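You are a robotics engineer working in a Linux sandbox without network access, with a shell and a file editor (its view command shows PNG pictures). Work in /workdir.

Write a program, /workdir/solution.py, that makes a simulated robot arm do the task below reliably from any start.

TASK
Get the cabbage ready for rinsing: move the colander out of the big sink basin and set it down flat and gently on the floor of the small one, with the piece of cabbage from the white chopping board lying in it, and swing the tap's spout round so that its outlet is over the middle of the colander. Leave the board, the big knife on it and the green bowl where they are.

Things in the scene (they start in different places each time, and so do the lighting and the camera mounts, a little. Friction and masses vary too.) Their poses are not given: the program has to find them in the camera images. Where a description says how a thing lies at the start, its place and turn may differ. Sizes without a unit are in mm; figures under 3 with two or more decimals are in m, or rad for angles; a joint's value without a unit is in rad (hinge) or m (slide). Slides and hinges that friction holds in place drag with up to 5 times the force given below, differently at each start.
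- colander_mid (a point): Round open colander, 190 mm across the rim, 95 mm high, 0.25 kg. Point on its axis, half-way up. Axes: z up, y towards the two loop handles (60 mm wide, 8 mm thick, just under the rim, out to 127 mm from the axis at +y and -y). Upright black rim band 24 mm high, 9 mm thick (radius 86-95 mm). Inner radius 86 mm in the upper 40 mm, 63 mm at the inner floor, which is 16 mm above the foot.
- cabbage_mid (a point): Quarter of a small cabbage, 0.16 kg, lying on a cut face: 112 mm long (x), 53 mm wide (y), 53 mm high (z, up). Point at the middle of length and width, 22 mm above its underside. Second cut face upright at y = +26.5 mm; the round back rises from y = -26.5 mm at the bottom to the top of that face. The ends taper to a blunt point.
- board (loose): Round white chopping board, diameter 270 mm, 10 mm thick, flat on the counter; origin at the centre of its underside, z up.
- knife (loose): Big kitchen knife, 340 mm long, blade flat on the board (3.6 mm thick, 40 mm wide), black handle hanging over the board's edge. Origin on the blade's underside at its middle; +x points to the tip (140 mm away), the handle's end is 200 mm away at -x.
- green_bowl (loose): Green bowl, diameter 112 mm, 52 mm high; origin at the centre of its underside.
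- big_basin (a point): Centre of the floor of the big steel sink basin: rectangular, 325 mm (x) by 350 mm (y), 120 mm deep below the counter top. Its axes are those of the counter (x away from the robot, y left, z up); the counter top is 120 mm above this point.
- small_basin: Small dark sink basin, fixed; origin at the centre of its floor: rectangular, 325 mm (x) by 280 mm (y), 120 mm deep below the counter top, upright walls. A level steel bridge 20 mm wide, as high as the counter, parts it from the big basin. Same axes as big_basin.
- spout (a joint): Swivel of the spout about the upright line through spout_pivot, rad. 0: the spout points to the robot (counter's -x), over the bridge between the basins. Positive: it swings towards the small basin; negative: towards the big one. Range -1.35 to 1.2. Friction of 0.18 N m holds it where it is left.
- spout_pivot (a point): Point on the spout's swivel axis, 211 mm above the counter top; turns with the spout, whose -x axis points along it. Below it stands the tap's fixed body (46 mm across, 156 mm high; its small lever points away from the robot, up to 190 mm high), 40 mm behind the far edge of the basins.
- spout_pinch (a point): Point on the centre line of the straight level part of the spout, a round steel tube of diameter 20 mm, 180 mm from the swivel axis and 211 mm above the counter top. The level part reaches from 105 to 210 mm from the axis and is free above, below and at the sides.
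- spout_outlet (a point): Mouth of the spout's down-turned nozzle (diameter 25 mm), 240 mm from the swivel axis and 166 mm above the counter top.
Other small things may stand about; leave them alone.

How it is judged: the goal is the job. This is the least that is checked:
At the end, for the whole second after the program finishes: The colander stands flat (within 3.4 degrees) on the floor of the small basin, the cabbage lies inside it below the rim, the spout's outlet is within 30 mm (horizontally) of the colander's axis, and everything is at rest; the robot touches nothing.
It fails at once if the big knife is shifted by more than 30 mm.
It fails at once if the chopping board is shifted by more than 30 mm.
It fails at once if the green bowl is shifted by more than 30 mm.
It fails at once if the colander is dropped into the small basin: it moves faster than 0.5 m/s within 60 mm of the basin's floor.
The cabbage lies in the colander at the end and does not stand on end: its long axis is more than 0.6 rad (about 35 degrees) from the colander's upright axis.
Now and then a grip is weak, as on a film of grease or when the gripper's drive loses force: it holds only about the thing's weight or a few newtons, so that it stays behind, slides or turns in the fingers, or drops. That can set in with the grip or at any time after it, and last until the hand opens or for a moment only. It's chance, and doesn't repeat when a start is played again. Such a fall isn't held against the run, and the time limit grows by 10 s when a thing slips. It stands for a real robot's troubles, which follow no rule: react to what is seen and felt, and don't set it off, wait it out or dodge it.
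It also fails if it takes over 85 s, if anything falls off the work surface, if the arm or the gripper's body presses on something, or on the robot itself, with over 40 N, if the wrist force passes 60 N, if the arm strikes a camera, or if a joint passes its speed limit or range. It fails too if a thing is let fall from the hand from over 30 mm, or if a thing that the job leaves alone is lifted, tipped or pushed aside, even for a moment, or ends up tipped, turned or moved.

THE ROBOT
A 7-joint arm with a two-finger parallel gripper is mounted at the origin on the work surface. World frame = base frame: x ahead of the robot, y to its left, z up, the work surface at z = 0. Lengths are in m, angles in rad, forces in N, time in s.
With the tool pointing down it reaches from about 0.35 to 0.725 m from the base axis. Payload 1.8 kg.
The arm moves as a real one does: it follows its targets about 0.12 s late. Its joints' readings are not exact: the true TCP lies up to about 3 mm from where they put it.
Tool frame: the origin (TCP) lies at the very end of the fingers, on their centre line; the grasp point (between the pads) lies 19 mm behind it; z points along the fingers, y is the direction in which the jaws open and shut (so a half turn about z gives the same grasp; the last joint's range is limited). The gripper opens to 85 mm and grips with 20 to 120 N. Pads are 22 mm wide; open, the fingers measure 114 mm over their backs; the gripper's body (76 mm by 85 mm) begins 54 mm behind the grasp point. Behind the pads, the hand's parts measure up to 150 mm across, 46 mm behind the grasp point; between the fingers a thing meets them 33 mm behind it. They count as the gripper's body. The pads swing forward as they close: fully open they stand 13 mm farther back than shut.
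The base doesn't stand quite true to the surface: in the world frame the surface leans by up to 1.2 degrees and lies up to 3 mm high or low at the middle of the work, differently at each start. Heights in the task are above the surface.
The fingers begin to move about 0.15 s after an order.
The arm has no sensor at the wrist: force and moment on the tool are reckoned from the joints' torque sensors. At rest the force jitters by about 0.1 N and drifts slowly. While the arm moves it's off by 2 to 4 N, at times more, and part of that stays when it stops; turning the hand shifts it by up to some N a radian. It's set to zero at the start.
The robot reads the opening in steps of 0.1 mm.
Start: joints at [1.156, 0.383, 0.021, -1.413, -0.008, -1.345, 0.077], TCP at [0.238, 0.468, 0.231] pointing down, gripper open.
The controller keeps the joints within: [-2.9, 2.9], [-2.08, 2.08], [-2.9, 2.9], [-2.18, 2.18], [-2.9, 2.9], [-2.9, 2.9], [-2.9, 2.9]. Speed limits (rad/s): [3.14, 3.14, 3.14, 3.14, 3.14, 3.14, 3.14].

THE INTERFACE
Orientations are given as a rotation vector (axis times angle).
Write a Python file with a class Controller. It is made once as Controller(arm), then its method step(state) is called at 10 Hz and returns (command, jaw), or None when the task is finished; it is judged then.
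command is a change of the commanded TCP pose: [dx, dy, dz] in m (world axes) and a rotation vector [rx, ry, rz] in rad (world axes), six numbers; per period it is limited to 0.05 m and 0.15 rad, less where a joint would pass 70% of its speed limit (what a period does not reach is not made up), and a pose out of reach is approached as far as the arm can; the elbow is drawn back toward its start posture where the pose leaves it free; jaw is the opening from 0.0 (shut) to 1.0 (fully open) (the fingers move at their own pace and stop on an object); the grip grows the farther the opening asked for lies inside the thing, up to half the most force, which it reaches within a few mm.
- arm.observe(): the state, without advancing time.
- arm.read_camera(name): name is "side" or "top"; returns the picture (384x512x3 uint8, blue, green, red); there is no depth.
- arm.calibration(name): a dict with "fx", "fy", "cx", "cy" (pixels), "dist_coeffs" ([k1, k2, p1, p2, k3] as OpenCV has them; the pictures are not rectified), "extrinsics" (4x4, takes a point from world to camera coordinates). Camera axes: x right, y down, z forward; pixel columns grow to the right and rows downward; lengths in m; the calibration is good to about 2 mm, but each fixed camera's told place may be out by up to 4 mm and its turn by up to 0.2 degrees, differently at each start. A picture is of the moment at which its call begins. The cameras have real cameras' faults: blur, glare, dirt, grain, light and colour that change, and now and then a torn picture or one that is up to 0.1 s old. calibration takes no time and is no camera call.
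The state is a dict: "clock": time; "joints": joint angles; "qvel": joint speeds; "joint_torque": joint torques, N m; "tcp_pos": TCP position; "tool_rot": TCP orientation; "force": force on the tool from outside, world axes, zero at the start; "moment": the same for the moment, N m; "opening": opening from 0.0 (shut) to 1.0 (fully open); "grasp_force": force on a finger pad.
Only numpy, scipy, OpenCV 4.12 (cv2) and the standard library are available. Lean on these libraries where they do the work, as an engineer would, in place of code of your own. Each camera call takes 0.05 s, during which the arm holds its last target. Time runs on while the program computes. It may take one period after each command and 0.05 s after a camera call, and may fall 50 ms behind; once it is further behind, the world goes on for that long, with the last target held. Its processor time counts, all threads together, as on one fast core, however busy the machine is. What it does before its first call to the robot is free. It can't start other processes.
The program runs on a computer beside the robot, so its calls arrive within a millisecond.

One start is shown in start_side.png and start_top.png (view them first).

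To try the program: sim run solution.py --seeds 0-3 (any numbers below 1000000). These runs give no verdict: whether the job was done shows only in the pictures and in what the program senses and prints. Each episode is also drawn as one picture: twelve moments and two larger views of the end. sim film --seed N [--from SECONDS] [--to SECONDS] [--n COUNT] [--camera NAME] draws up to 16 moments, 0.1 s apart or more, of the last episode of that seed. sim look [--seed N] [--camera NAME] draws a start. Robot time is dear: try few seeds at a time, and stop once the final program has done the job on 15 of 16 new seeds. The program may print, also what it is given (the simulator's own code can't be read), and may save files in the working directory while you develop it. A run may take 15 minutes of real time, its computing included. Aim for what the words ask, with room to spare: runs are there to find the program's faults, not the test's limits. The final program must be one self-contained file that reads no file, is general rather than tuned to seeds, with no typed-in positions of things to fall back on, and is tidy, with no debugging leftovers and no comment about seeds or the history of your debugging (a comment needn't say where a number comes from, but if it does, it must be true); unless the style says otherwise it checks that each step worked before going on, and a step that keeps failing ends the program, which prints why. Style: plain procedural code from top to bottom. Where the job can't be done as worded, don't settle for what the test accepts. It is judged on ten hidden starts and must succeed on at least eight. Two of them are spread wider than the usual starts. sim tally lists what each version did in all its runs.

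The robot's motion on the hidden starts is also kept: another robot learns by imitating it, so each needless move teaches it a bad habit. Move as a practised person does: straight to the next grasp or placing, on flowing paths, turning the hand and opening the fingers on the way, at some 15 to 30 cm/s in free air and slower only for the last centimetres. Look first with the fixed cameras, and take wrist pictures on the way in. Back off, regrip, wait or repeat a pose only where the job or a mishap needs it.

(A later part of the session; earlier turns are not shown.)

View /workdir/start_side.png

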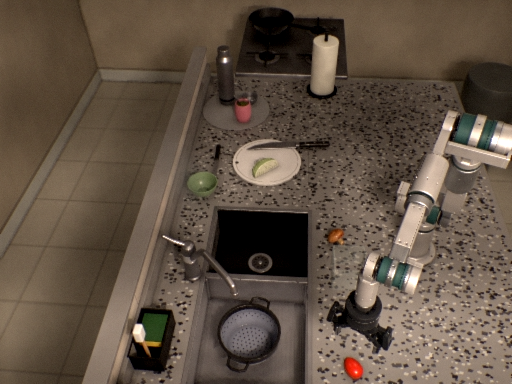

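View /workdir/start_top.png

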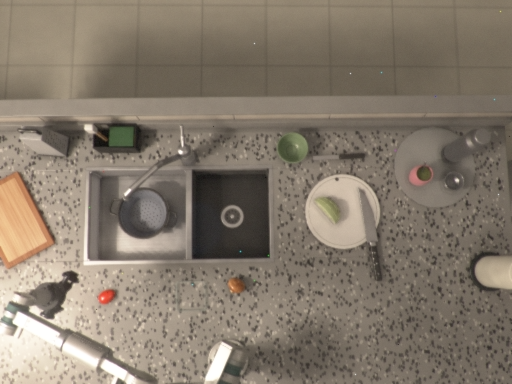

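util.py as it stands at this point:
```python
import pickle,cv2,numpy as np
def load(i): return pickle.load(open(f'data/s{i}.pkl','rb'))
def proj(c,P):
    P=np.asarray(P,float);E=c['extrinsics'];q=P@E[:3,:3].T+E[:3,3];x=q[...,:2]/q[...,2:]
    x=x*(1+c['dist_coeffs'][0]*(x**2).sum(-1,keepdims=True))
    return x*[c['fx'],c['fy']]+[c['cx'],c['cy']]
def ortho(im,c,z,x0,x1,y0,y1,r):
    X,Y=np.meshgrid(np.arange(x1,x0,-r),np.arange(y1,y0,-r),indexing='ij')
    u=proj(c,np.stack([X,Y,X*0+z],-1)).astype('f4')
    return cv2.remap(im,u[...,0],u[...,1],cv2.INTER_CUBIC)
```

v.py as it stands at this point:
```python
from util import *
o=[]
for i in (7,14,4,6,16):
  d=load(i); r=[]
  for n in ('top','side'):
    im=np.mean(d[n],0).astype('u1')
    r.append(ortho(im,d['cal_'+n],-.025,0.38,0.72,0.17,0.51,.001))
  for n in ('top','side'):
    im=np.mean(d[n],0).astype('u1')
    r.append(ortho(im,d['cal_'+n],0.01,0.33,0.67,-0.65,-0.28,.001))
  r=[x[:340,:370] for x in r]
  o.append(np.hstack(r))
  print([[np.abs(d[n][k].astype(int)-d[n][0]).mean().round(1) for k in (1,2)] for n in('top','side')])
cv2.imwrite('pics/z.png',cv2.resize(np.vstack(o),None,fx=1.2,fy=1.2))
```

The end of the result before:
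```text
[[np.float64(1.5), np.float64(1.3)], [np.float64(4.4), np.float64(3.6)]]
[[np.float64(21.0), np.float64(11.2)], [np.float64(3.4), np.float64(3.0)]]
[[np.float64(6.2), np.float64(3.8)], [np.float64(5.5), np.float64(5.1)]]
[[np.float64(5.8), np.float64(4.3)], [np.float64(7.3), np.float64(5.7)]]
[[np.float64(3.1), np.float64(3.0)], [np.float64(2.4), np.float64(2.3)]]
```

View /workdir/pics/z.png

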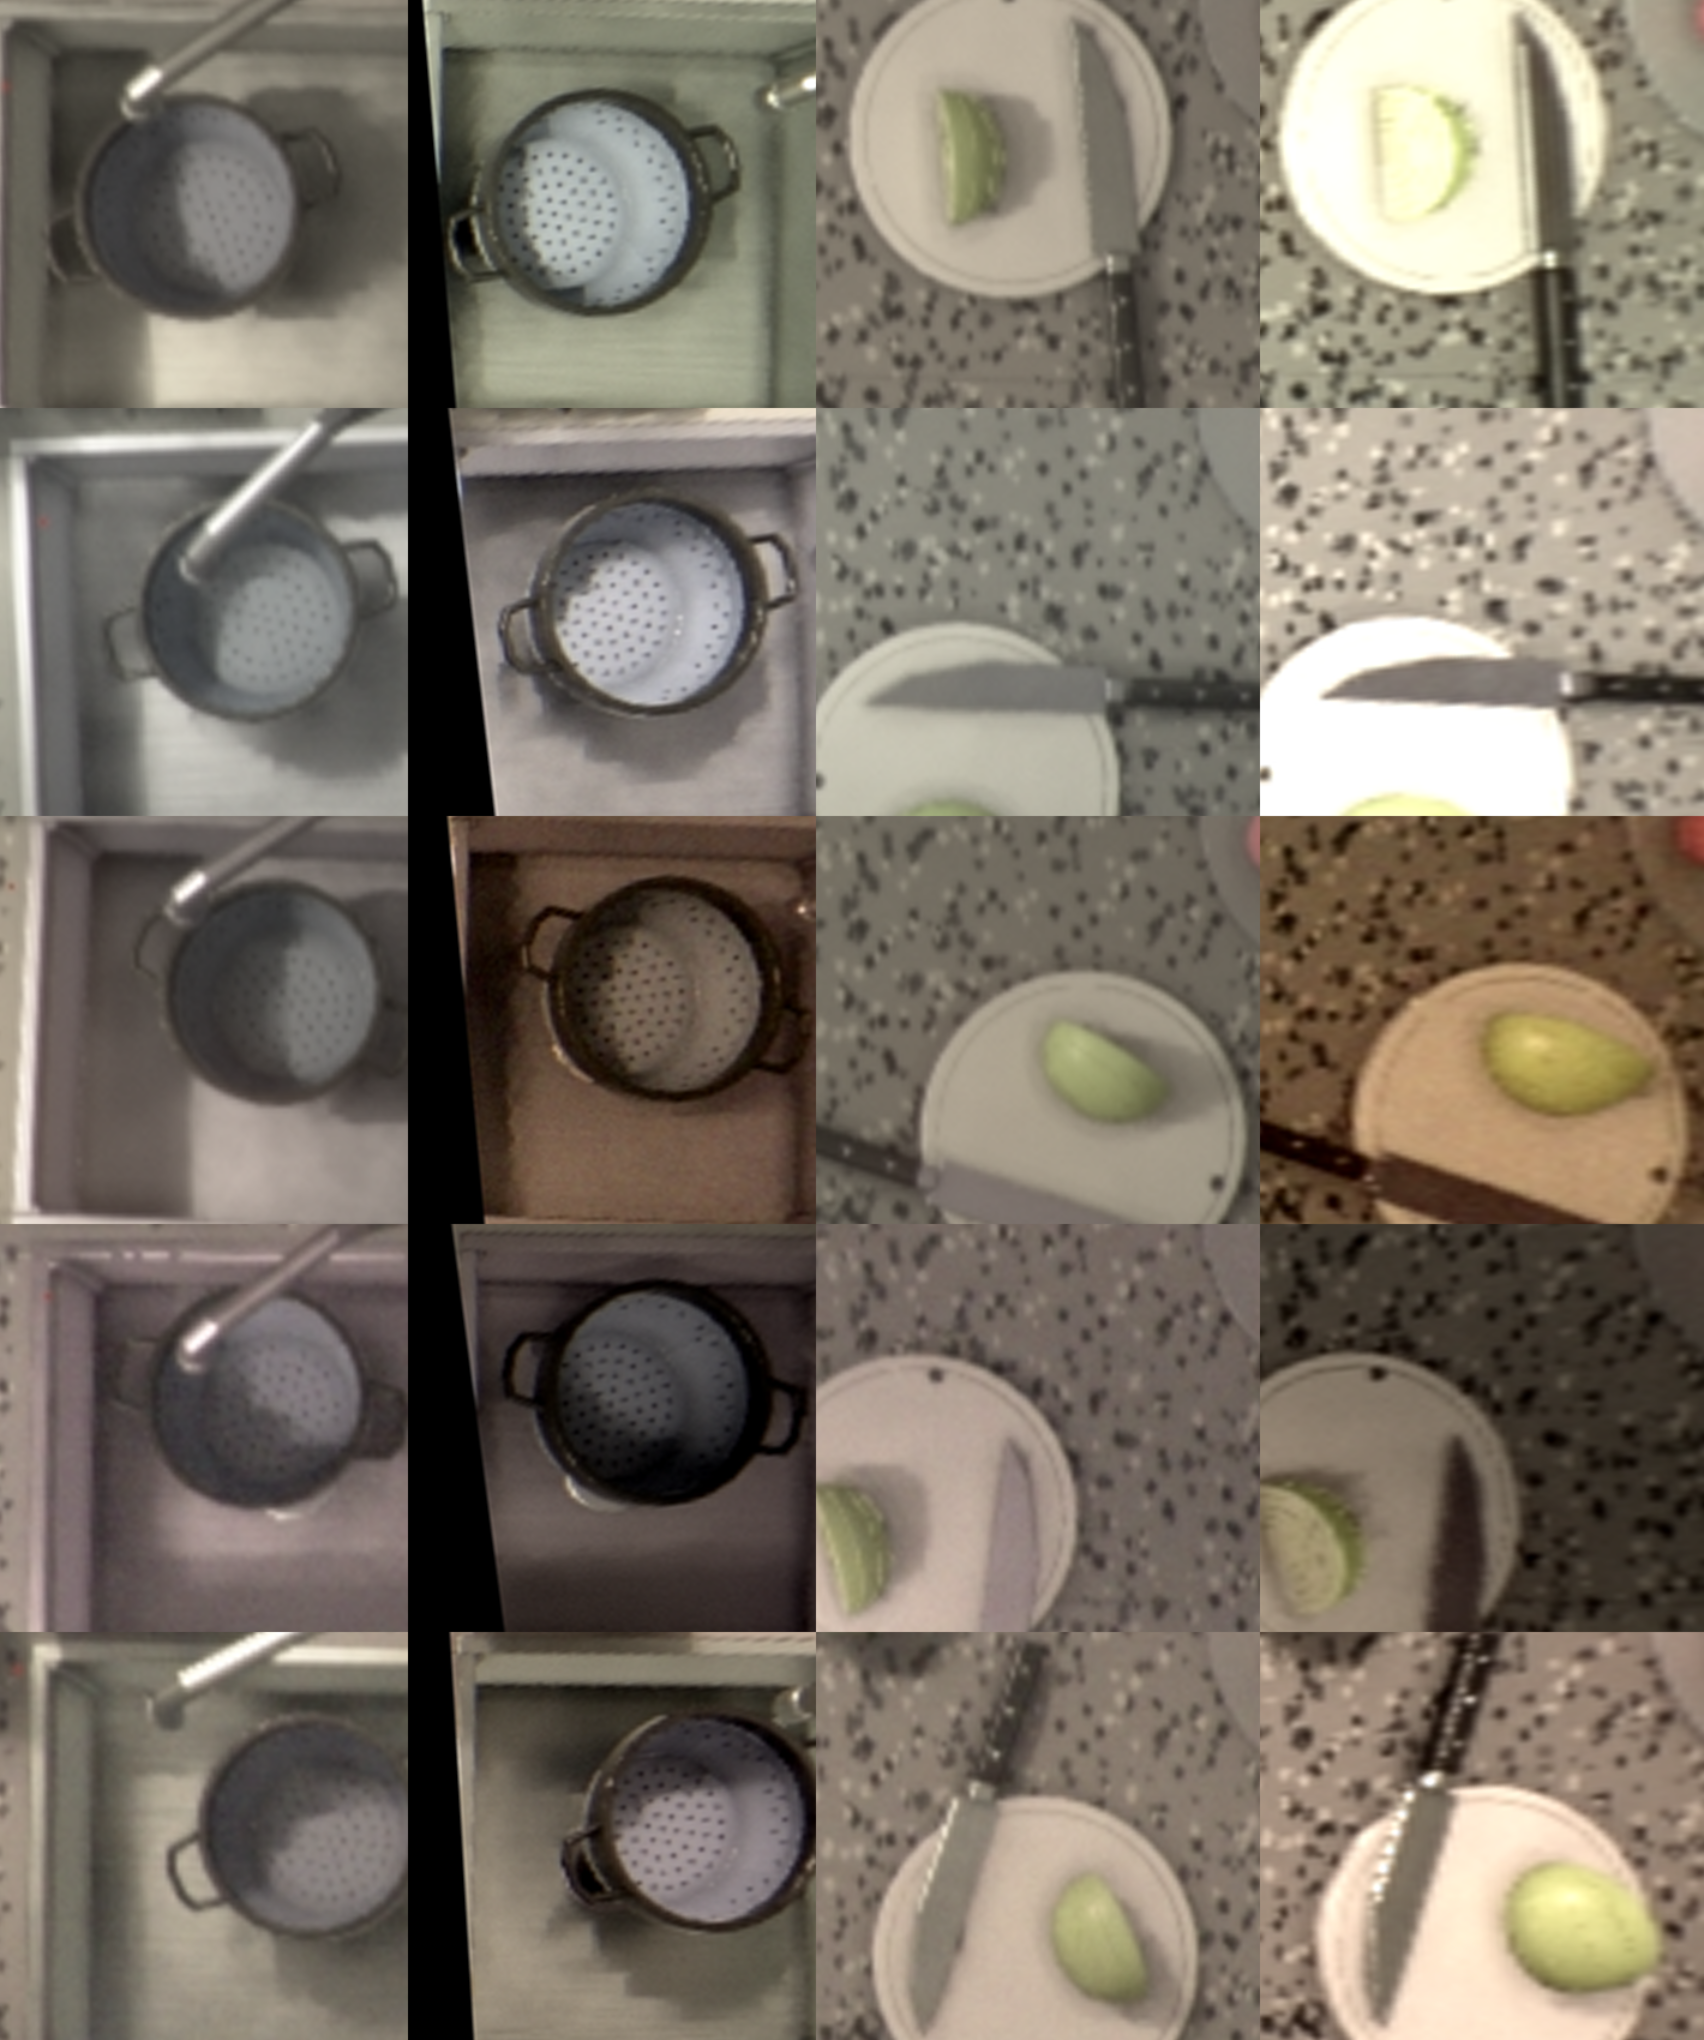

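```bash
cd /workdir; python3 -c "import scipy,numpy;print(scipy.__version__,numpy.__version__)"; cat > p1_head.py <<'E'
"""Move the colander to the small basin, lay the cabbage in it and swing the spout over it.

Everything is measured and planned in the counter frame: origin at the middle of the small
basin's opening, x away from the robot, y towards the big basin, z up from the counter top.
Things are found by fitting their known shapes to the pictures of the two fixed cameras.
The job is one generator, read from top to bottom, that yields a command every period.
"""
from types import SimpleNamespace

import cv2
import numpy as np
from scipy.optimize import least_squares, minimize
from scipy.spatial.transform import Rotation

cv2.setNumThreads(1)

# Sink and tap (m, counter frame)
BASIN_HALF = np.array([0.1625, 0.140])
BASIN_DEPTH = 0.120
BIG_BASIN = np.array([0.0, 0.335])
BIG_BASIN_HALF = np.array([0.1625, 0.175])
PIVOT = np.array([0.2025, 0.150, 0.0])
SPOUT_HEIGHT = 0.211
SPOUT_RADIUS = 0.010
OUTLET_REACH = 0.240
SPOUT_RANGE = (-1.35, 1.2)

# Loose things
RIM_INNER, RIM_OUTER, RIM_BAND = 0.086, 0.095, 0.024
COLANDER_HEIGHT, COLANDER_FLOOR = 0.095, 0.016
RIM_LEVEL = COLANDER_HEIGHT - BASIN_DEPTH
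BOARD_RADIUS, BOARD_HEIGHT = 0.135, 0.010
CABBAGE_LENGTH, CABBAGE_WIDTH = 0.112, 0.053

UP = np.array([0.0, 0.0, 1.0])
CAMERAS = ("top", "side")


# ---------------------------------------------------------------- geometry

def heading(angle):
    """Level unit vectors at the given angles from the x axis."""
    angle = np.asarray(angle, float)
    return np.stack([np.cos(angle), np.sin(angle), np.zeros_like(angle)], -1)


def turn(angle):
    return Rotation.from_rotvec(np.multiply.outer(angle, UP))


def lean(slopes):
    """Rotations about level axes; slopes holds the rotation vectors' x and y."""
    slopes = np.asarray(slopes, float)
    return Rotation.from_rotvec(np.concatenate([slopes, np.zeros_like(slopes[..., :1])], -1))


def wrap(angle, period=2 * np.pi):
    return (angle + period / 2) % period - period / 2


def grid(*axes):
    return np.stack(np.meshgrid(*axes, indexing="ij"), -1).reshape(-1, len(axes))


def spout_point(angle, reach, height=SPOUT_HEIGHT):
    return PIVOT - np.asarray(reach)[..., None] * heading(angle) + np.multiply.outer(height, UP)


E
cat > p2_see.py <<'E'
# ---------------------------------------------------------------- cameras

def make_camera(calibration):
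    extrinsics = np.asarray(calibration["extrinsics"], float)
    axes = extrinsics[:3, :3]
    return SimpleNamespace(
        axes=axes, place=-axes.T @ extrinsics[:3, 3], lens=np.asarray(calibration["dist_coeffs"]),
        focal=np.array([calibration["fx"], calibration["fy"]]),
        centre=np.array([calibration["cx"], calibration["cy"]]))


def moved_camera(camera, rotation, shift):
    """The camera as seen from a frame that has the given turn and origin."""
    return SimpleNamespace(**{**vars(camera), "axes": camera.axes @ rotation.as_matrix(),
                              "place": rotation.inv().apply(camera.place - shift)})


def make_view(camera, pictures):
    """A camera with what it sees: log brightness and yellow-green tint."""
    picture = np.median(pictures, axis=0).astype(np.float32)
    colour = np.log(cv2.GaussianBlur(picture, (0, 0), 0.6) + 12)
    blue, green, red = cv2.split(colour)
    return SimpleNamespace(**vars(camera), light=(blue + 2 * green + red) / 4,
                           tint=green - 0.7 * blue - 0.3 * red)


def project(camera, points):
    """Pixels of points; only the radial terms of the lens matter for these cameras."""
    local = (points - camera.place).reshape(-1, 3) @ camera.axes.T
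    x, y = local[:, 0] / local[:, 2], local[:, 1] / local[:, 2]
    square = x * x + y * y
    stretch = 1 + square * (camera.lens[0] + square * camera.lens[1])
    pixels = np.stack([x * stretch, y * stretch], -1) * camera.focal + camera.centre
    return pixels.reshape(points.shape[:-1] + (2,))


def sample(view, layer, points):
    pixels = project(view, points).astype(np.float32)
    values = cv2.remap(layer, pixels.reshape(len(points), -1, 2), None, cv2.INTER_LINEAR,
                       borderMode=cv2.BORDER_REPLICATE)
    return values.reshape(points.shape[:-1])


def level_map(low, high, height, pitch):
    """Points of a level plane, as an array of rows (x) and columns (y)."""
    xs, ys = np.arange(low[0], high[0], pitch), np.arange(low[1], high[1], pitch)
    return grid(xs, ys, [height]).reshape(len(xs), len(ys), 3)


def edge_strength(view, layer, points, towards, full):
    """From -1 to 1: how clearly the layer rises across points in the direction of towards."""
    rise = sample(view, layer, points + towards) - sample(view, layer, points - towards)
    return rise / np.hypot(rise, full)


def best_fit(score, guesses, steps, tries=1):
    """Polish the best of the guesses; score rates many poses at once. Returns pose and score."""
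    guesses, steps = np.atleast_2d(guesses), np.asarray(steps)
    simplex = np.vstack([np.zeros(len(steps)), np.eye(len(steps))])
    fits = []
    for guess in guesses[np.argsort(-score(guesses))[:tries]]:
        result = minimize(lambda u: -score((guess + u * steps)[None])[0], simplex[0],
                          method="Nelder-Mead",
                          options=dict(initial_simplex=simplex, xatol=0.05, fatol=1e-3))
        fits.append((guess + result.x * steps, -result.fun))
    return max(fits, key=lambda fit: fit[1])


# ---------------------------------------------------------------- finding things

def match_speckles(views):
    """Where patches of the counter's pattern meet the plane z = 0 in each of the two views."""
    pitch, half, slack = 0.002, 20, 14
    points = level_map((0.05, -0.80), (0.82, 0.50), 0.0, pitch)
    maps = [sample(view, view.light, points) for view in views]
    maps = [cv2.GaussianBlur(m, (0, 0), 1) - cv2.GaussianBlur(m, (0, 0), 4) for m in maps]
    maps = [np.clip(m, -0.15, 0.15) for m in maps]
    edge = half + slack
    pairs = []
    for i, j in grid(*[np.arange(edge, n - edge, 28) for n in points.shape[:2]]):
        match = cv2.matchTemplate(maps[1][i - edge:i + edge, j - edge:j + edge],
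                                  maps[0][i - half:i + half, j - half:j + half],
                                  cv2.TM_CCOEFF_NORMED)
        _, peak, _, (v, u) = cv2.minMaxLoc(match)
        if peak < 0.6 or min(u, v) < 3 or max(u, v) > 2 * slack - 3:
            continue
        around = np.array([match[u - 1:u + 2, v], match[u, v - 1:v + 2]])
        if max(match[u - 3, v], match[u + 3, v], match[u, v - 3], match[u, v + 3]) > 0.7 * peak:
            continue
        fraction = (around[:, 2] - around[:, 0]) / (2 * (2 * peak - around[:, 0] - around[:, 2]))
        shift = (np.array([u, v]) - slack + fraction) * pitch
        pairs.append([points[i, j], points[i, j] + [*shift, 0]])
    return np.array(pairs)


def find_surface(cameras, views):
    """The counter's plane (turn, origin), and the cameras corrected so that they agree on it."""
    pairs = match_speckles(views)
    if len(pairs) < 15:
        return None
    middle = np.array([0.5, 0.0, 0.0])
    spread = np.array([0.010, 0.010, 0.0017] + 2 * ([0.0012] * 3 + [0.002] * 3))

    def unpack(unknowns):
        values = unknowns * spread
        return lean(values[:2]), middle + values[2] * UP, values[3:].reshape(2, 2, 3)

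    def misfit(unknowns):
        tilt, origin, errors = unpack(unknowns)
        normal, hits = tilt.apply(UP), []
        for camera, points, (twist, shift) in zip(cameras, pairs.swapaxes(0, 1), errors):
            rays = Rotation.from_rotvec(twist).apply(points - camera.place)
            eye = camera.place + shift
            hits.append(eye + rays * ((origin - eye) @ normal / (rays @ normal))[:, None])
        gap = (hits[0] - hits[1])[:, :2].ravel() / 0.001
        return np.concatenate([gap / (1 + gap ** 2) ** 0.35, unknowns])

    tilt, origin, errors = unpack(least_squares(misfit, np.zeros(15), ftol=1e-4).x)
    corrected = [SimpleNamespace(**{**vars(camera), "place": camera.place + shift,
                                    "axes": camera.axes @ Rotation.from_rotvec(-twist).as_matrix()})
                 for camera, (twist, shift) in zip(cameras, errors)]
    return tilt, origin, corrected


def find_small_basin(views):
    """x, y and turn of the dark rectangle in the plane z = 0, and the score of the fit."""
    pitch = 0.005
    points = level_map((-0.35, -0.55), (0.35, 0.55), 0.0, pitch)
    light = sum(sample(view, view.light, points) for view in views)
    rows, columns = np.round(2 * BASIN_HALF / pitch).astype(int)
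    template = np.pad(np.zeros((rows, columns), np.float32), 5, constant_values=1)
    _, _, _, (j, i) = cv2.minMaxLoc(cv2.matchTemplate(light, template, cv2.TM_CCOEFF_NORMED))
    rough = points[i + 5 + rows // 2, j + 5 + columns // 2]

    along = np.linspace(-0.9, 0.9, 20)
    outline = np.vstack([grid([-1, 1], along, [0]), grid(along, [-1, 1], [0])])
    outwards = np.trunc(outline)
    outline = outline * [*BASIN_HALF, 0]

    def score(poses):
        axes = turn(poses[:, 2]).as_matrix().swapaxes(1, 2)
        edge = outline @ axes + (poses * [1, 1, 0])[:, None]
        return np.mean([edge_strength(view, view.light, edge, 0.003 * outwards @ axes, 0.8).mean(1)
                        for view in views], 0)

    near = np.linspace(-0.012, 0.012, 5)
    return best_fit(score, grid(rough[0] + near, rough[1] + near, np.arange(-0.2, 0.21, 0.025)),
                    [0.003, 0.003, 0.01])


def rim_score(views, poses, span=0.003, count=48):
    """How well the black band fits poses: x, y, z of the rim's centre, and its lean."""
    axes = lean(poses[:, 3:5]).as_matrix().swapaxes(1, 2)
    outwards = heading(np.arange(count) * 2 * np.pi / count) @ axes
    centre, down = poses[:, None, :3], -RIM_BAND * axes[:, None, 2]
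    total = 0
    for view in views:
        near = (np.sum(outwards * (view.place - centre), -1) > 0)[..., None]
        outer = centre + RIM_OUTER * outwards + near * down
        inner = centre + RIM_INNER * outwards + ~near * down
        total += edge_strength(view, view.light, outer, span * outwards, 0.25).mean(1)
        total += edge_strength(view, view.light, inner, -span * outwards, 0.25).mean(1)
    return total / (2 * len(views))


def find_handles(views, centre, tilt):
    """Direction of the handles about the colander's axis."""
    loop = np.array([[side * x, y, -0.010] for side in (-1, 1)
                     for x, y in ((0.106, 0.029), (0.114, 0.028), (0.123, 0.016), (0.123, 0.006),
                                  (0.123, -0.006), (0.123, -0.016), (0.114, -0.028), (0.106, -0.029))])
    across = np.where(np.abs(loop[:, 1:2]) > 0.02, [0, 0.008, 0], [0.008, 0, 0])
    angles = np.arange(0, np.pi, 0.02)
    axes = (tilt * turn(angles)).as_matrix().swapaxes(1, 2)
    score = 0
    for view in views:
        wire, left, right = (sample(view, view.light, centre + (loop + k * across) @ axes)
                             for k in (0, 1, -1))
        score += np.tanh((np.minimum(left, right) - wire) / 0.2).mean(1)
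    return angles[np.argmax(score)]


def find_standing_colander(views, middle, half):
    """The rim's centre, for a colander standing on the floor of the given basin, and its score."""
    def score(places, **options):
        poses = np.column_stack([places, np.tile([RIM_LEVEL, 0, 0], (len(places), 1))])
        return rim_score(views, poses, **options)

    places = middle + grid(*[np.arange(-r, r + 0.004, 0.005) for r in half - RIM_OUTER])
    rough = places[np.argsort(-score(places, span=0.005, count=24))[:20]]
    place, quality = best_fit(score, rough, [0.003, 0.003])
    return np.array([*place, RIM_LEVEL]), quality


def find_spout(views, low=SPOUT_RANGE[0], high=SPOUT_RANGE[1]):
    """The swivel angle at which the tube's two straight edges show best, and its score."""
    angles = np.arange(low, high, 0.008)
    line = spout_point(angles[:, None], np.linspace(0.110, 0.215, 14))
    score = 1
    for view in views:
        across = np.cross(heading(angles)[:, None], line - view.place)
        across /= np.linalg.norm(across, axis=-1, keepdims=True)
        sides = [np.abs(edge_strength(view, view.light, line + side * SPOUT_RADIUS * across,
                                      0.003 * across, 0.2).mean(1)) for side in (-1, 1)]
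        score = score * (np.sqrt(sides[0] * sides[1]) + sides[0] + sides[1]) / 3
    return angles[np.argmax(score)], score.max() ** (1 / len(views))


def find_board(views):
    """Centre of the white disc's top, and the score of the fit."""
    pitch = 0.005
    points = level_map((-0.45, -0.85), (0.35, -BASIN_HALF[1] + 0.05), BOARD_HEIGHT, pitch)
    light = sum(sample(view, view.light, points) for view in views)
    size = round(BOARD_RADIUS / pitch)
    template = cv2.circle(np.zeros((2 * size + 9,) * 2, np.float32), (size + 4,) * 2, size, 1, -1)
    _, quality, _, (j, i) = cv2.minMaxLoc(cv2.matchTemplate(light, template, cv2.TM_CCOEFF_NORMED))
    return points[i + size + 4, j + size + 4], quality


def cabbage_shape():
    """Points on the cabbage's skin, from the middle of its underside."""
    along, around = grid(np.sin(np.linspace(-1.5, 1.5, 11)), np.linspace(0, np.pi / 2, 6)).T
    radius = CABBAGE_WIDTH * np.sqrt(1 - 0.9 * along ** 2)
    back = np.column_stack([along * CABBAGE_LENGTH / 2, CABBAGE_WIDTH / 2 - radius * np.cos(around),
                            radius * np.sin(around)])
    ridge = [[side * CABBAGE_LENGTH / 2, CABBAGE_WIDTH / 2, 0] for side in (-1, 1)]
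    return np.vstack([back, ridge])


def fit_cabbage(views, rough):
    """x, y and turn of a cabbage that lies on a cut face near rough, and the score of the fit."""
    shape = cabbage_shape()
    directions = heading(np.arange(32) * np.pi / 16)[:, :2]

    def score(poses):
        skin = shape @ turn(poses[:, 2]).as_matrix().swapaxes(1, 2)
        skin += (poses * [1, 1, 0] + rough[2] * UP)[:, None]
        total = 0
        for view in views:
            total += outline_score(view, skin)
        return total / len(views)

    near = np.linspace(-0.012, 0.012, 5)
    guesses = grid(rough[0] + near, rough[1] + near, np.arange(24) * np.pi / 12)
    return best_fit(score, guesses, [0.003, 0.003, 0.1], tries=2)


E
cat > t1.py <<'E'
import time,sys
exec(open('p1_head.py').read()+open('p2_see.py').read())
from util import load
def setup(i):
    d=load(i);T=[time.process_time()]
    cams=[make_camera(d['cal_'+n]) for n in CAMERAS]
    views=[make_view(c,d[n]) for c,n in zip(cams,CAMERAS)];T.append(time.process_time())
    n=len(match_speckles(views));T.append(time.process_time())
    tilt,org,c2=find_surface(cams,views);T.append(time.process_time())
    c3=[moved_camera(c,tilt,org) for c in c2]
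    views=[make_view(c,d[n]) for c,n in zip(c3,CAMERAS)]
    b,q=find_small_basin(views);T.append(time.process_time())
    each=[find_small_basin([v])[0] for v in views]
    views=[moved_camera(v,turn(b[2]),b*[1,1,0]) for v in views]
    return d,views,(n,tilt.as_rotvec()[:2],org[2],b,q,each[0]-each[1],np.diff(T))
np.set_printoptions(precision=4,suppress=True,linewidth=200)
if __name__=='__main__':
  ims=[]
  for i in range(20):
    d,views,info=setup(i);print(i,*[np.round(x,4) for x in info])
    t=time.process_time()
    c,q=find_standing_colander(views,BIG_BASIN,BIG_BASIN_HALF)
    h=find_handles(views,c,Rotation.identity()); a,qs=find_spout(views); bd,qb=find_board(views);t=time.process_time()-t
    f,qf=best_fit(lambda p:rim_score(views,p),[*c,0,0],[.003]*3+[.03]*2)
    print('     col',c[:2],round(q,2),'free',f-[*c,0,0],'h',round(h,2),'spout',np.round([a,qs,*find_spout(views[:1]),*find_spout(views[1:])],2),'board',bd[:2],round(qb,2),round(t,3))
    for v,n in zip(views,CAMERAS):
        im=cv2.resize(d[n][0],None,fx=3,fy=3,interpolation=cv2.INTER_CUBIC)
        P=np.vstack([c+.095*heading(np.arange(24)*np.pi/12),c+.123*heading([h,h+np.pi])-.01*UP,spout_point(a,np.array([0,.105,.18,.21])),[spout_point(a,.24,.166)],grid([-.1625,.1625],[-.14,.14,.16,.51],[0]),[PIVOT+.156*UP],[-.12*UP]])
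        for u in project(v,P): cv2.circle(im,tuple(np.round(u*3+1).astype(int)),2,(0,0,255),-1)
        u=(project(v,np.array([[0.04,.22,0]]))[0]*3).astype(int)
        ims.append(cv2.getRectSubPix(im,(480,400),(float(u[0]),float(u[1]))))
  cv2.imwrite('pics/z.png',np.vstack([np.hstack(ims[j:j+4]) for j in range(0,20,4)]))
E
OMP_NUM_THREADS=1 python3 t1.py
```

View /workdir/pics/z.png

```text
1.16.1 2.3.5
0 86 [0.0126 0.0031] 0.0004 [ 0.0252 -0.0521 -0.0403] 0.5822 [ 0.001  -0.0003  0.0014] [0.0663 0.2186 0.2227 0.08  ]
     col [0.0438 0.3628] 0.5 free [ 0.0003 -0.0016 -0.0025  0.0186  0.0364] h 0.22 spout [-0.91  0.51 -0.93  0.5  -0.9   0.76] board [-0.095 -0.335] 0.8 0.044
1 97 [-0.0004  0.0188] 0.0006 [0.024  0.0082 0.0297] 0.4941 [-0.0024 -0.0009  0.0121] [0.0461 0.2085 0.2224 0.0741]
     col [0.0107 0.3266] 0.46 free [-0.0005  0.0004  0.0017  0.0439 -0.0054] h 3.12 spout [-0.94  0.82 -0.94  0.72 -0.93  0.94] board [-0.06  -0.435] 0.66 0.043
2 91 [ 0.014  -0.0065] -0.0003 [ 0.0212 -0.0476 -0.033 ] 0.5879 [ 0.0009 -0.0005  0.0003] [0.0509 0.2056 0.2174 0.0799]
     col [0.0319 0.3472] 0.56 free [ 0.0007 -0.0013 -0.0063 -0.0048  0.0287] h 3.0 spout [-1.07  0.46  0.13  0.62 -1.05  0.65] board [-0.01 -0.36] 0.75 0.042
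3 78 [ 0.0018 -0.0199] -0.0004 [ 0.0104 -0.0481  0.0076] 0.6188 [-0.0009 -0.0098  0.0037] [0.0495 0.2225 0.2454 0.088 ]
     col [0.0052 0.3247] 0.57 free [ 0.0006 -0.0014 -0.0037  0.0008  0.0309] h 1.22 spout [-0.95  0.45  0.14  0.57 -0.94  0.62] board [-0.12  -0.335] 0.72 0.049
4 96 [-0.0021  0.0137] -0.0001 [ 0.0318 -0.0358 -0.0362] 0.644 [-0.0003 -0.0007  0.0005] [0.0449 0.2261 0.2396 0.0844]
     col [0.0317 0.3209] 0.57 free [ 0.001  -0.0014 -0.0035  0.0125  0.0259] h 1.22 spout [-1.03  0.39  0.15  0.64 -1.02  0.57] board [-0.105 -0.47 ] 0.74 0.049
5 95 [ 0.019  -0.0001] 0.0002 [ 0.0305 -0.0133 -0.0194] 0.5755 [-0.0002 -0.0007 -0.0038] [0.0503 0.2181 0.2475 0.0857]
     col [0.0014 0.3229] 0.44 free [-0.0003 -0.0007 -0.0015  0.0148 -0.0127] h 1.06 spout [-0.92  0.67 -0.91  0.8  -0.93  0.61] board [-0.03  -0.415] 0.65 0.046
6 86 [0.0027 0.0115] -0.0001 [ 0.0232 -0.0453 -0.0091] 0.5902 [ 0.0014 -0.0009  0.0029] [0.0323 0.1295 0.156  0.073 ]
     col [0.0551 0.3443] 0.64 free [ 0.0005  0.     -0.0016 -0.011   0.0367] h 1.38 spout [-0.97  0.54 -0.97  0.54 -0.95  0.73] board [-0.09  -0.315] 0.74 0.029
7 95 [ 0.0153 -0.0092] 0.0 [ 0.0269 -0.0101 -0.0218] 0.5957 [-0.0002 -0.0003 -0.0023] [0.0406 0.1518 0.1484 0.0572]
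     col [0.015  0.3589] 0.5 free [ 0.0018 -0.0011 -0.0065 -0.0158  0.0499] h 3.0 spout [-0.97  0.45  0.18  0.48  0.07  0.57] board [ 0.04 -0.43] 0.74 0.029
8 89 [-0.0028  0.0086] 0.0006 [0.0157 0.0026 0.02  ] 0.5488 [-0.0005  0.0001 -0.0061] [0.0354 0.1294 0.1385 0.0511]
     col [0.0467 0.3222] 0.47 free [ 0.0007 -0.0036 -0.0085 -0.0198  0.063 ] h 1.44 spout [-0.93  0.51  0.19  0.57 -0.93  0.78] board [-0.1   -0.335] 0.79 0.024
9 94 [-0.0049  0.0152] -0.0008 [ 0.0373 -0.0369  0.0231] 0.5416 [-0.0013  0.0001  0.0009] [0.0541 0.1826 0.1928 0.0563]
     col [0.0369 0.3625] 0.37 free [ 0.0008 -0.0023 -0.0058 -0.0002  0.0077] h 2.04 spout [-1.01  0.58 -1.    0.59 -0.95  0.63] board [-0.125 -0.39 ] 0.71 0.025
10 90 [0.01   0.0151] -0.0004 [ 0.0334 -0.0517 -0.0297] 0.5002 [ 0.0004 -0.0006 -0.0009] [0.0325 0.1405 0.1438 0.0536]
     col [0.0278 0.3027] 0.51 free [ 0.0005 -0.0024 -0.0048  0.0118  0.0028] h 1.94 spout [-1.09  0.46  0.15  0.67 -1.09  0.44] board [-0.085 -0.42 ] 0.75 0.025
11 90 [-0.0055 -0.0055] -0.0003 [ 0.009  -0.0366 -0.0353] 0.5435 [0.0002 0.0001 0.001 ] [0.028  0.133  0.1435 0.0461]
     col [0.0076 0.3627] 0.46 free [ 0.     -0.0009 -0.0028  0.0198 -0.005 ] h 1.18 spout [-0.93  0.41 -1.29  0.42 -0.92  0.64] board [-0.015 -0.425] 0.73 0.042
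12 82 [-0.0096 -0.0117] 0.0001 [ 0.0151 -0.0034 -0.0262] 0.6418 [ 0.0007 -0.0003 -0.0036] [0.0544 0.1678 0.1926 0.0675]
     col [0.0161 0.311 ] 0.53 free [-0.0001  0.0006  0.0014  0.0087 -0.0028] h 1.16 spout [-0.87  0.82 -0.88  0.85 -0.86  0.82] board [-0.11  -0.335] 0.79 0.029
13 96 [0.0061 0.0144] 0.0003 [ 0.0324 -0.011  -0.0148] 0.6429 [0.0003 0.0005 0.0015] [0.0415 0.1362 0.1486 0.0569]
     col [0.0055 0.3668] 0.53 free [ 0.     -0.0011 -0.0025  0.0017 -0.0212] h 1.04 spout [-1.06  0.53 -1.02  0.61 -1.05  0.6 ] board [-0.095 -0.31 ] 0.83 0.026
14 84 [-0.0082 -0.009 ] 0.0004 [ 0.0336 -0.0335  0.0268] 0.5267 [-0.0015 -0.0009  0.0012] [0.0313 0.1286 0.14   0.0497]
     col [0.0294 0.3345] 0.42 free [ 0.0001 -0.0013 -0.0056 -0.0024 -0.0086] h 1.82 spout [-0.81  0.7  -0.83  0.75 -0.79  0.89] board [-0.185 -0.355] 0.72 0.028
15 99 [ 0.015  -0.0022] -0.0003 [ 0.0243 -0.0148 -0.0352] 0.6671 [ 0.0006 -0.0005 -0.0017] [0.0444 0.1363 0.1491 0.0544]
     col [0.0296 0.3043] 0.56 free [ 0.0007 -0.0002 -0.0013  0.0072  0.0252] h 1.4 spout [-1.01  0.61 -1.06  0.72 -1.01  0.54] board [-0.085 -0.335] 0.82 0.03
16 88 [-0.0086  0.0014] 0.0005 [ 0.0262 -0.0425 -0.0129] 0.5797 [-0.0021 -0.0002 -0.0016] [0.0401 0.1335 0.1462 0.0589]
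     col [0.0296 0.2947] 0.47 free [-0.0006 -0.     -0.0003 -0.0039 -0.0245] h 1.96 spout [-1.06  0.54 -1.11  0.79 -1.05  0.5 ] board [-0.12 -0.42] 0.78 0.026
17 87 [ 0.0151 -0.0049] 0.0012 [ 0.0293 -0.053  -0.0142] 0.446 [0.0013 0.0002 0.0035] [0.0351 0.1425 0.143  0.0533]
     col [0.0123 0.3228] 0.57 free [ 0.0005 -0.0007 -0.0024  0.0013  0.0424] h 0.44 spout [-1.01  0.45  0.14  0.63 -0.9   0.65] board [-0.015 -0.335] 0.64 0.029
18 98 [ 0.0058 -0.0166] -0.0003 [ 0.0186 -0.0184 -0.0332] 0.5218 [-0.0001  0.0005  0.0018] [0.0474 0.1529 0.1682 0.0658]
     col [0.0515 0.3359] 0.44 free [ 0.0006 -0.002  -0.0054 -0.0108 -0.0086] h 1.66 spout [-1.01  0.6  -1.01  0.78  1.07  0.55] board [-0.15  -0.345] 0.74 0.028
19 92 [ 0.0107 -0.0124] 0.0008 [ 0.0235 -0.0059 -0.0343] 0.6352 [-0.     -0.0002 -0.0008] [0.0349 0.1415 0.1467 0.056 ]
     col [0.0152 0.3467] 0.56 free [ 0.0006 -0.0014 -0.0068 -0.0025  0.0045] h 1.12 spout [-0.97  0.4   0.23  0.51 -0.89  0.54] board [-0.045 -0.425] 0.77 0.026
```

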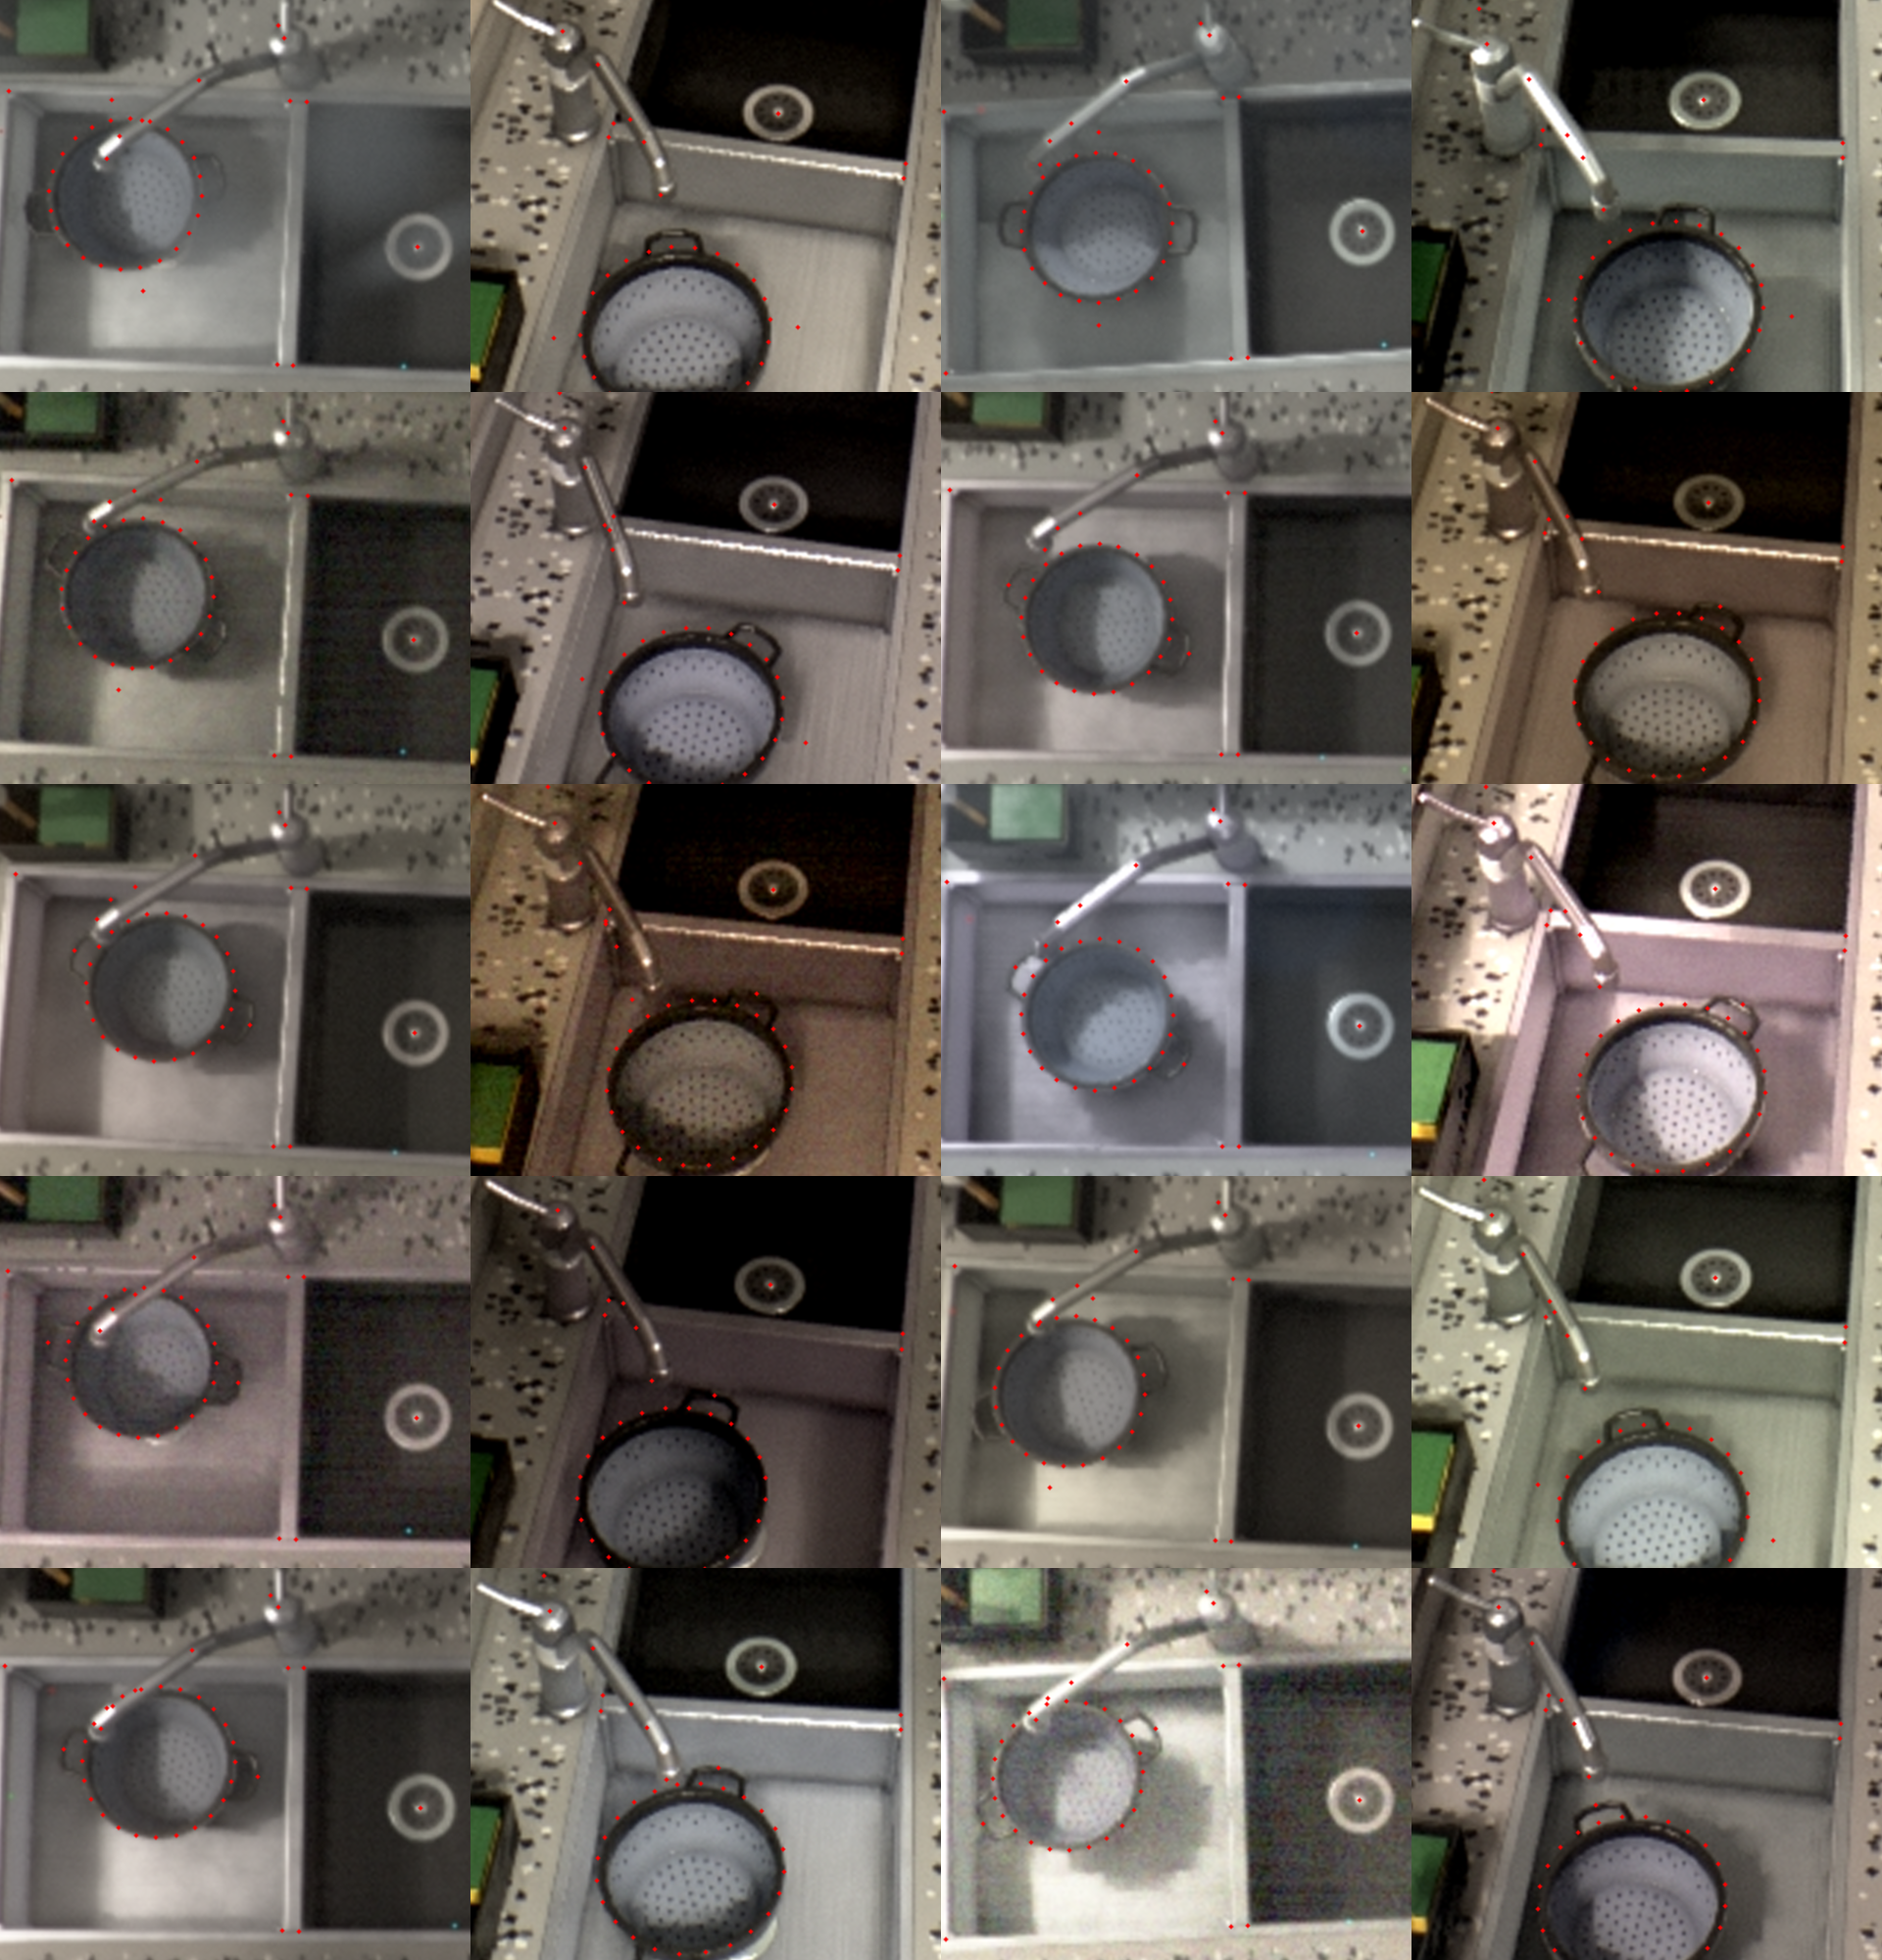

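```bash
cd /workdir; cat > t2.py <<'E'
from t1 import *
H={3:1.22,4:1.22,5:1.06,6:1.38,8:1.44,9:2.04,10:1.94,11:1.18,12:1.16,13:1.04,14:1.82,15:1.4,16:1.96}
acc=[0,0];rows=[]
S=[]
for i in range(20):
    d,views,info=setup(i);S.append((d,views))
    c,q=find_standing_colander(views,BIG_BASIN,BIG_BASIN_HALF)
    if i in H:
        P=level_map((-.15,-.15),(.15,.15),0,.0005)@turn(H[i]).as_matrix().T+c
        for k,v in enumerate(views): acc[k]=acc[k]+sample(v,v.light,P)
    a,_=find_spout(views)
    r=[]
    for v in views:
        P=spout_point(a,np.arange(0,.28,.001))[None]+np.arange(-.05,.05,.001)[:,None,None]*heading(a+np.pi/2)
        m=sample(v,v.light,P); r.append(cv2.normalize(m,None,0,255,cv2.NORM_MINMAX))
        r[-1][[40,60],100:215:5]=255
    rows.append(np.hstack(r))
pickle=__import__('pickle');pickle.dump(S,open('data/S.pk','wb'))
cv2.imwrite('pics/z.png',np.hstack([cv2.normalize(a,None,0,255,cv2.NORM_MINMAX) for a in acc]))
cv2.imwrite('pics/y.png',cv2.resize(np.hstack([np.vstack(rows[:10]),np.vstack(rows[10:])]),None,fx=1.5,fy=1.5))
E
python3 t2.py
```

View /workdir/pics/z.png

View /workdir/pics/y.png

```text
[ WARN:0@13.203] global loadsave.cpp:1063 imwrite_ Unsupported depth image for selected encoder is fallbacked to CV_8U.
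```

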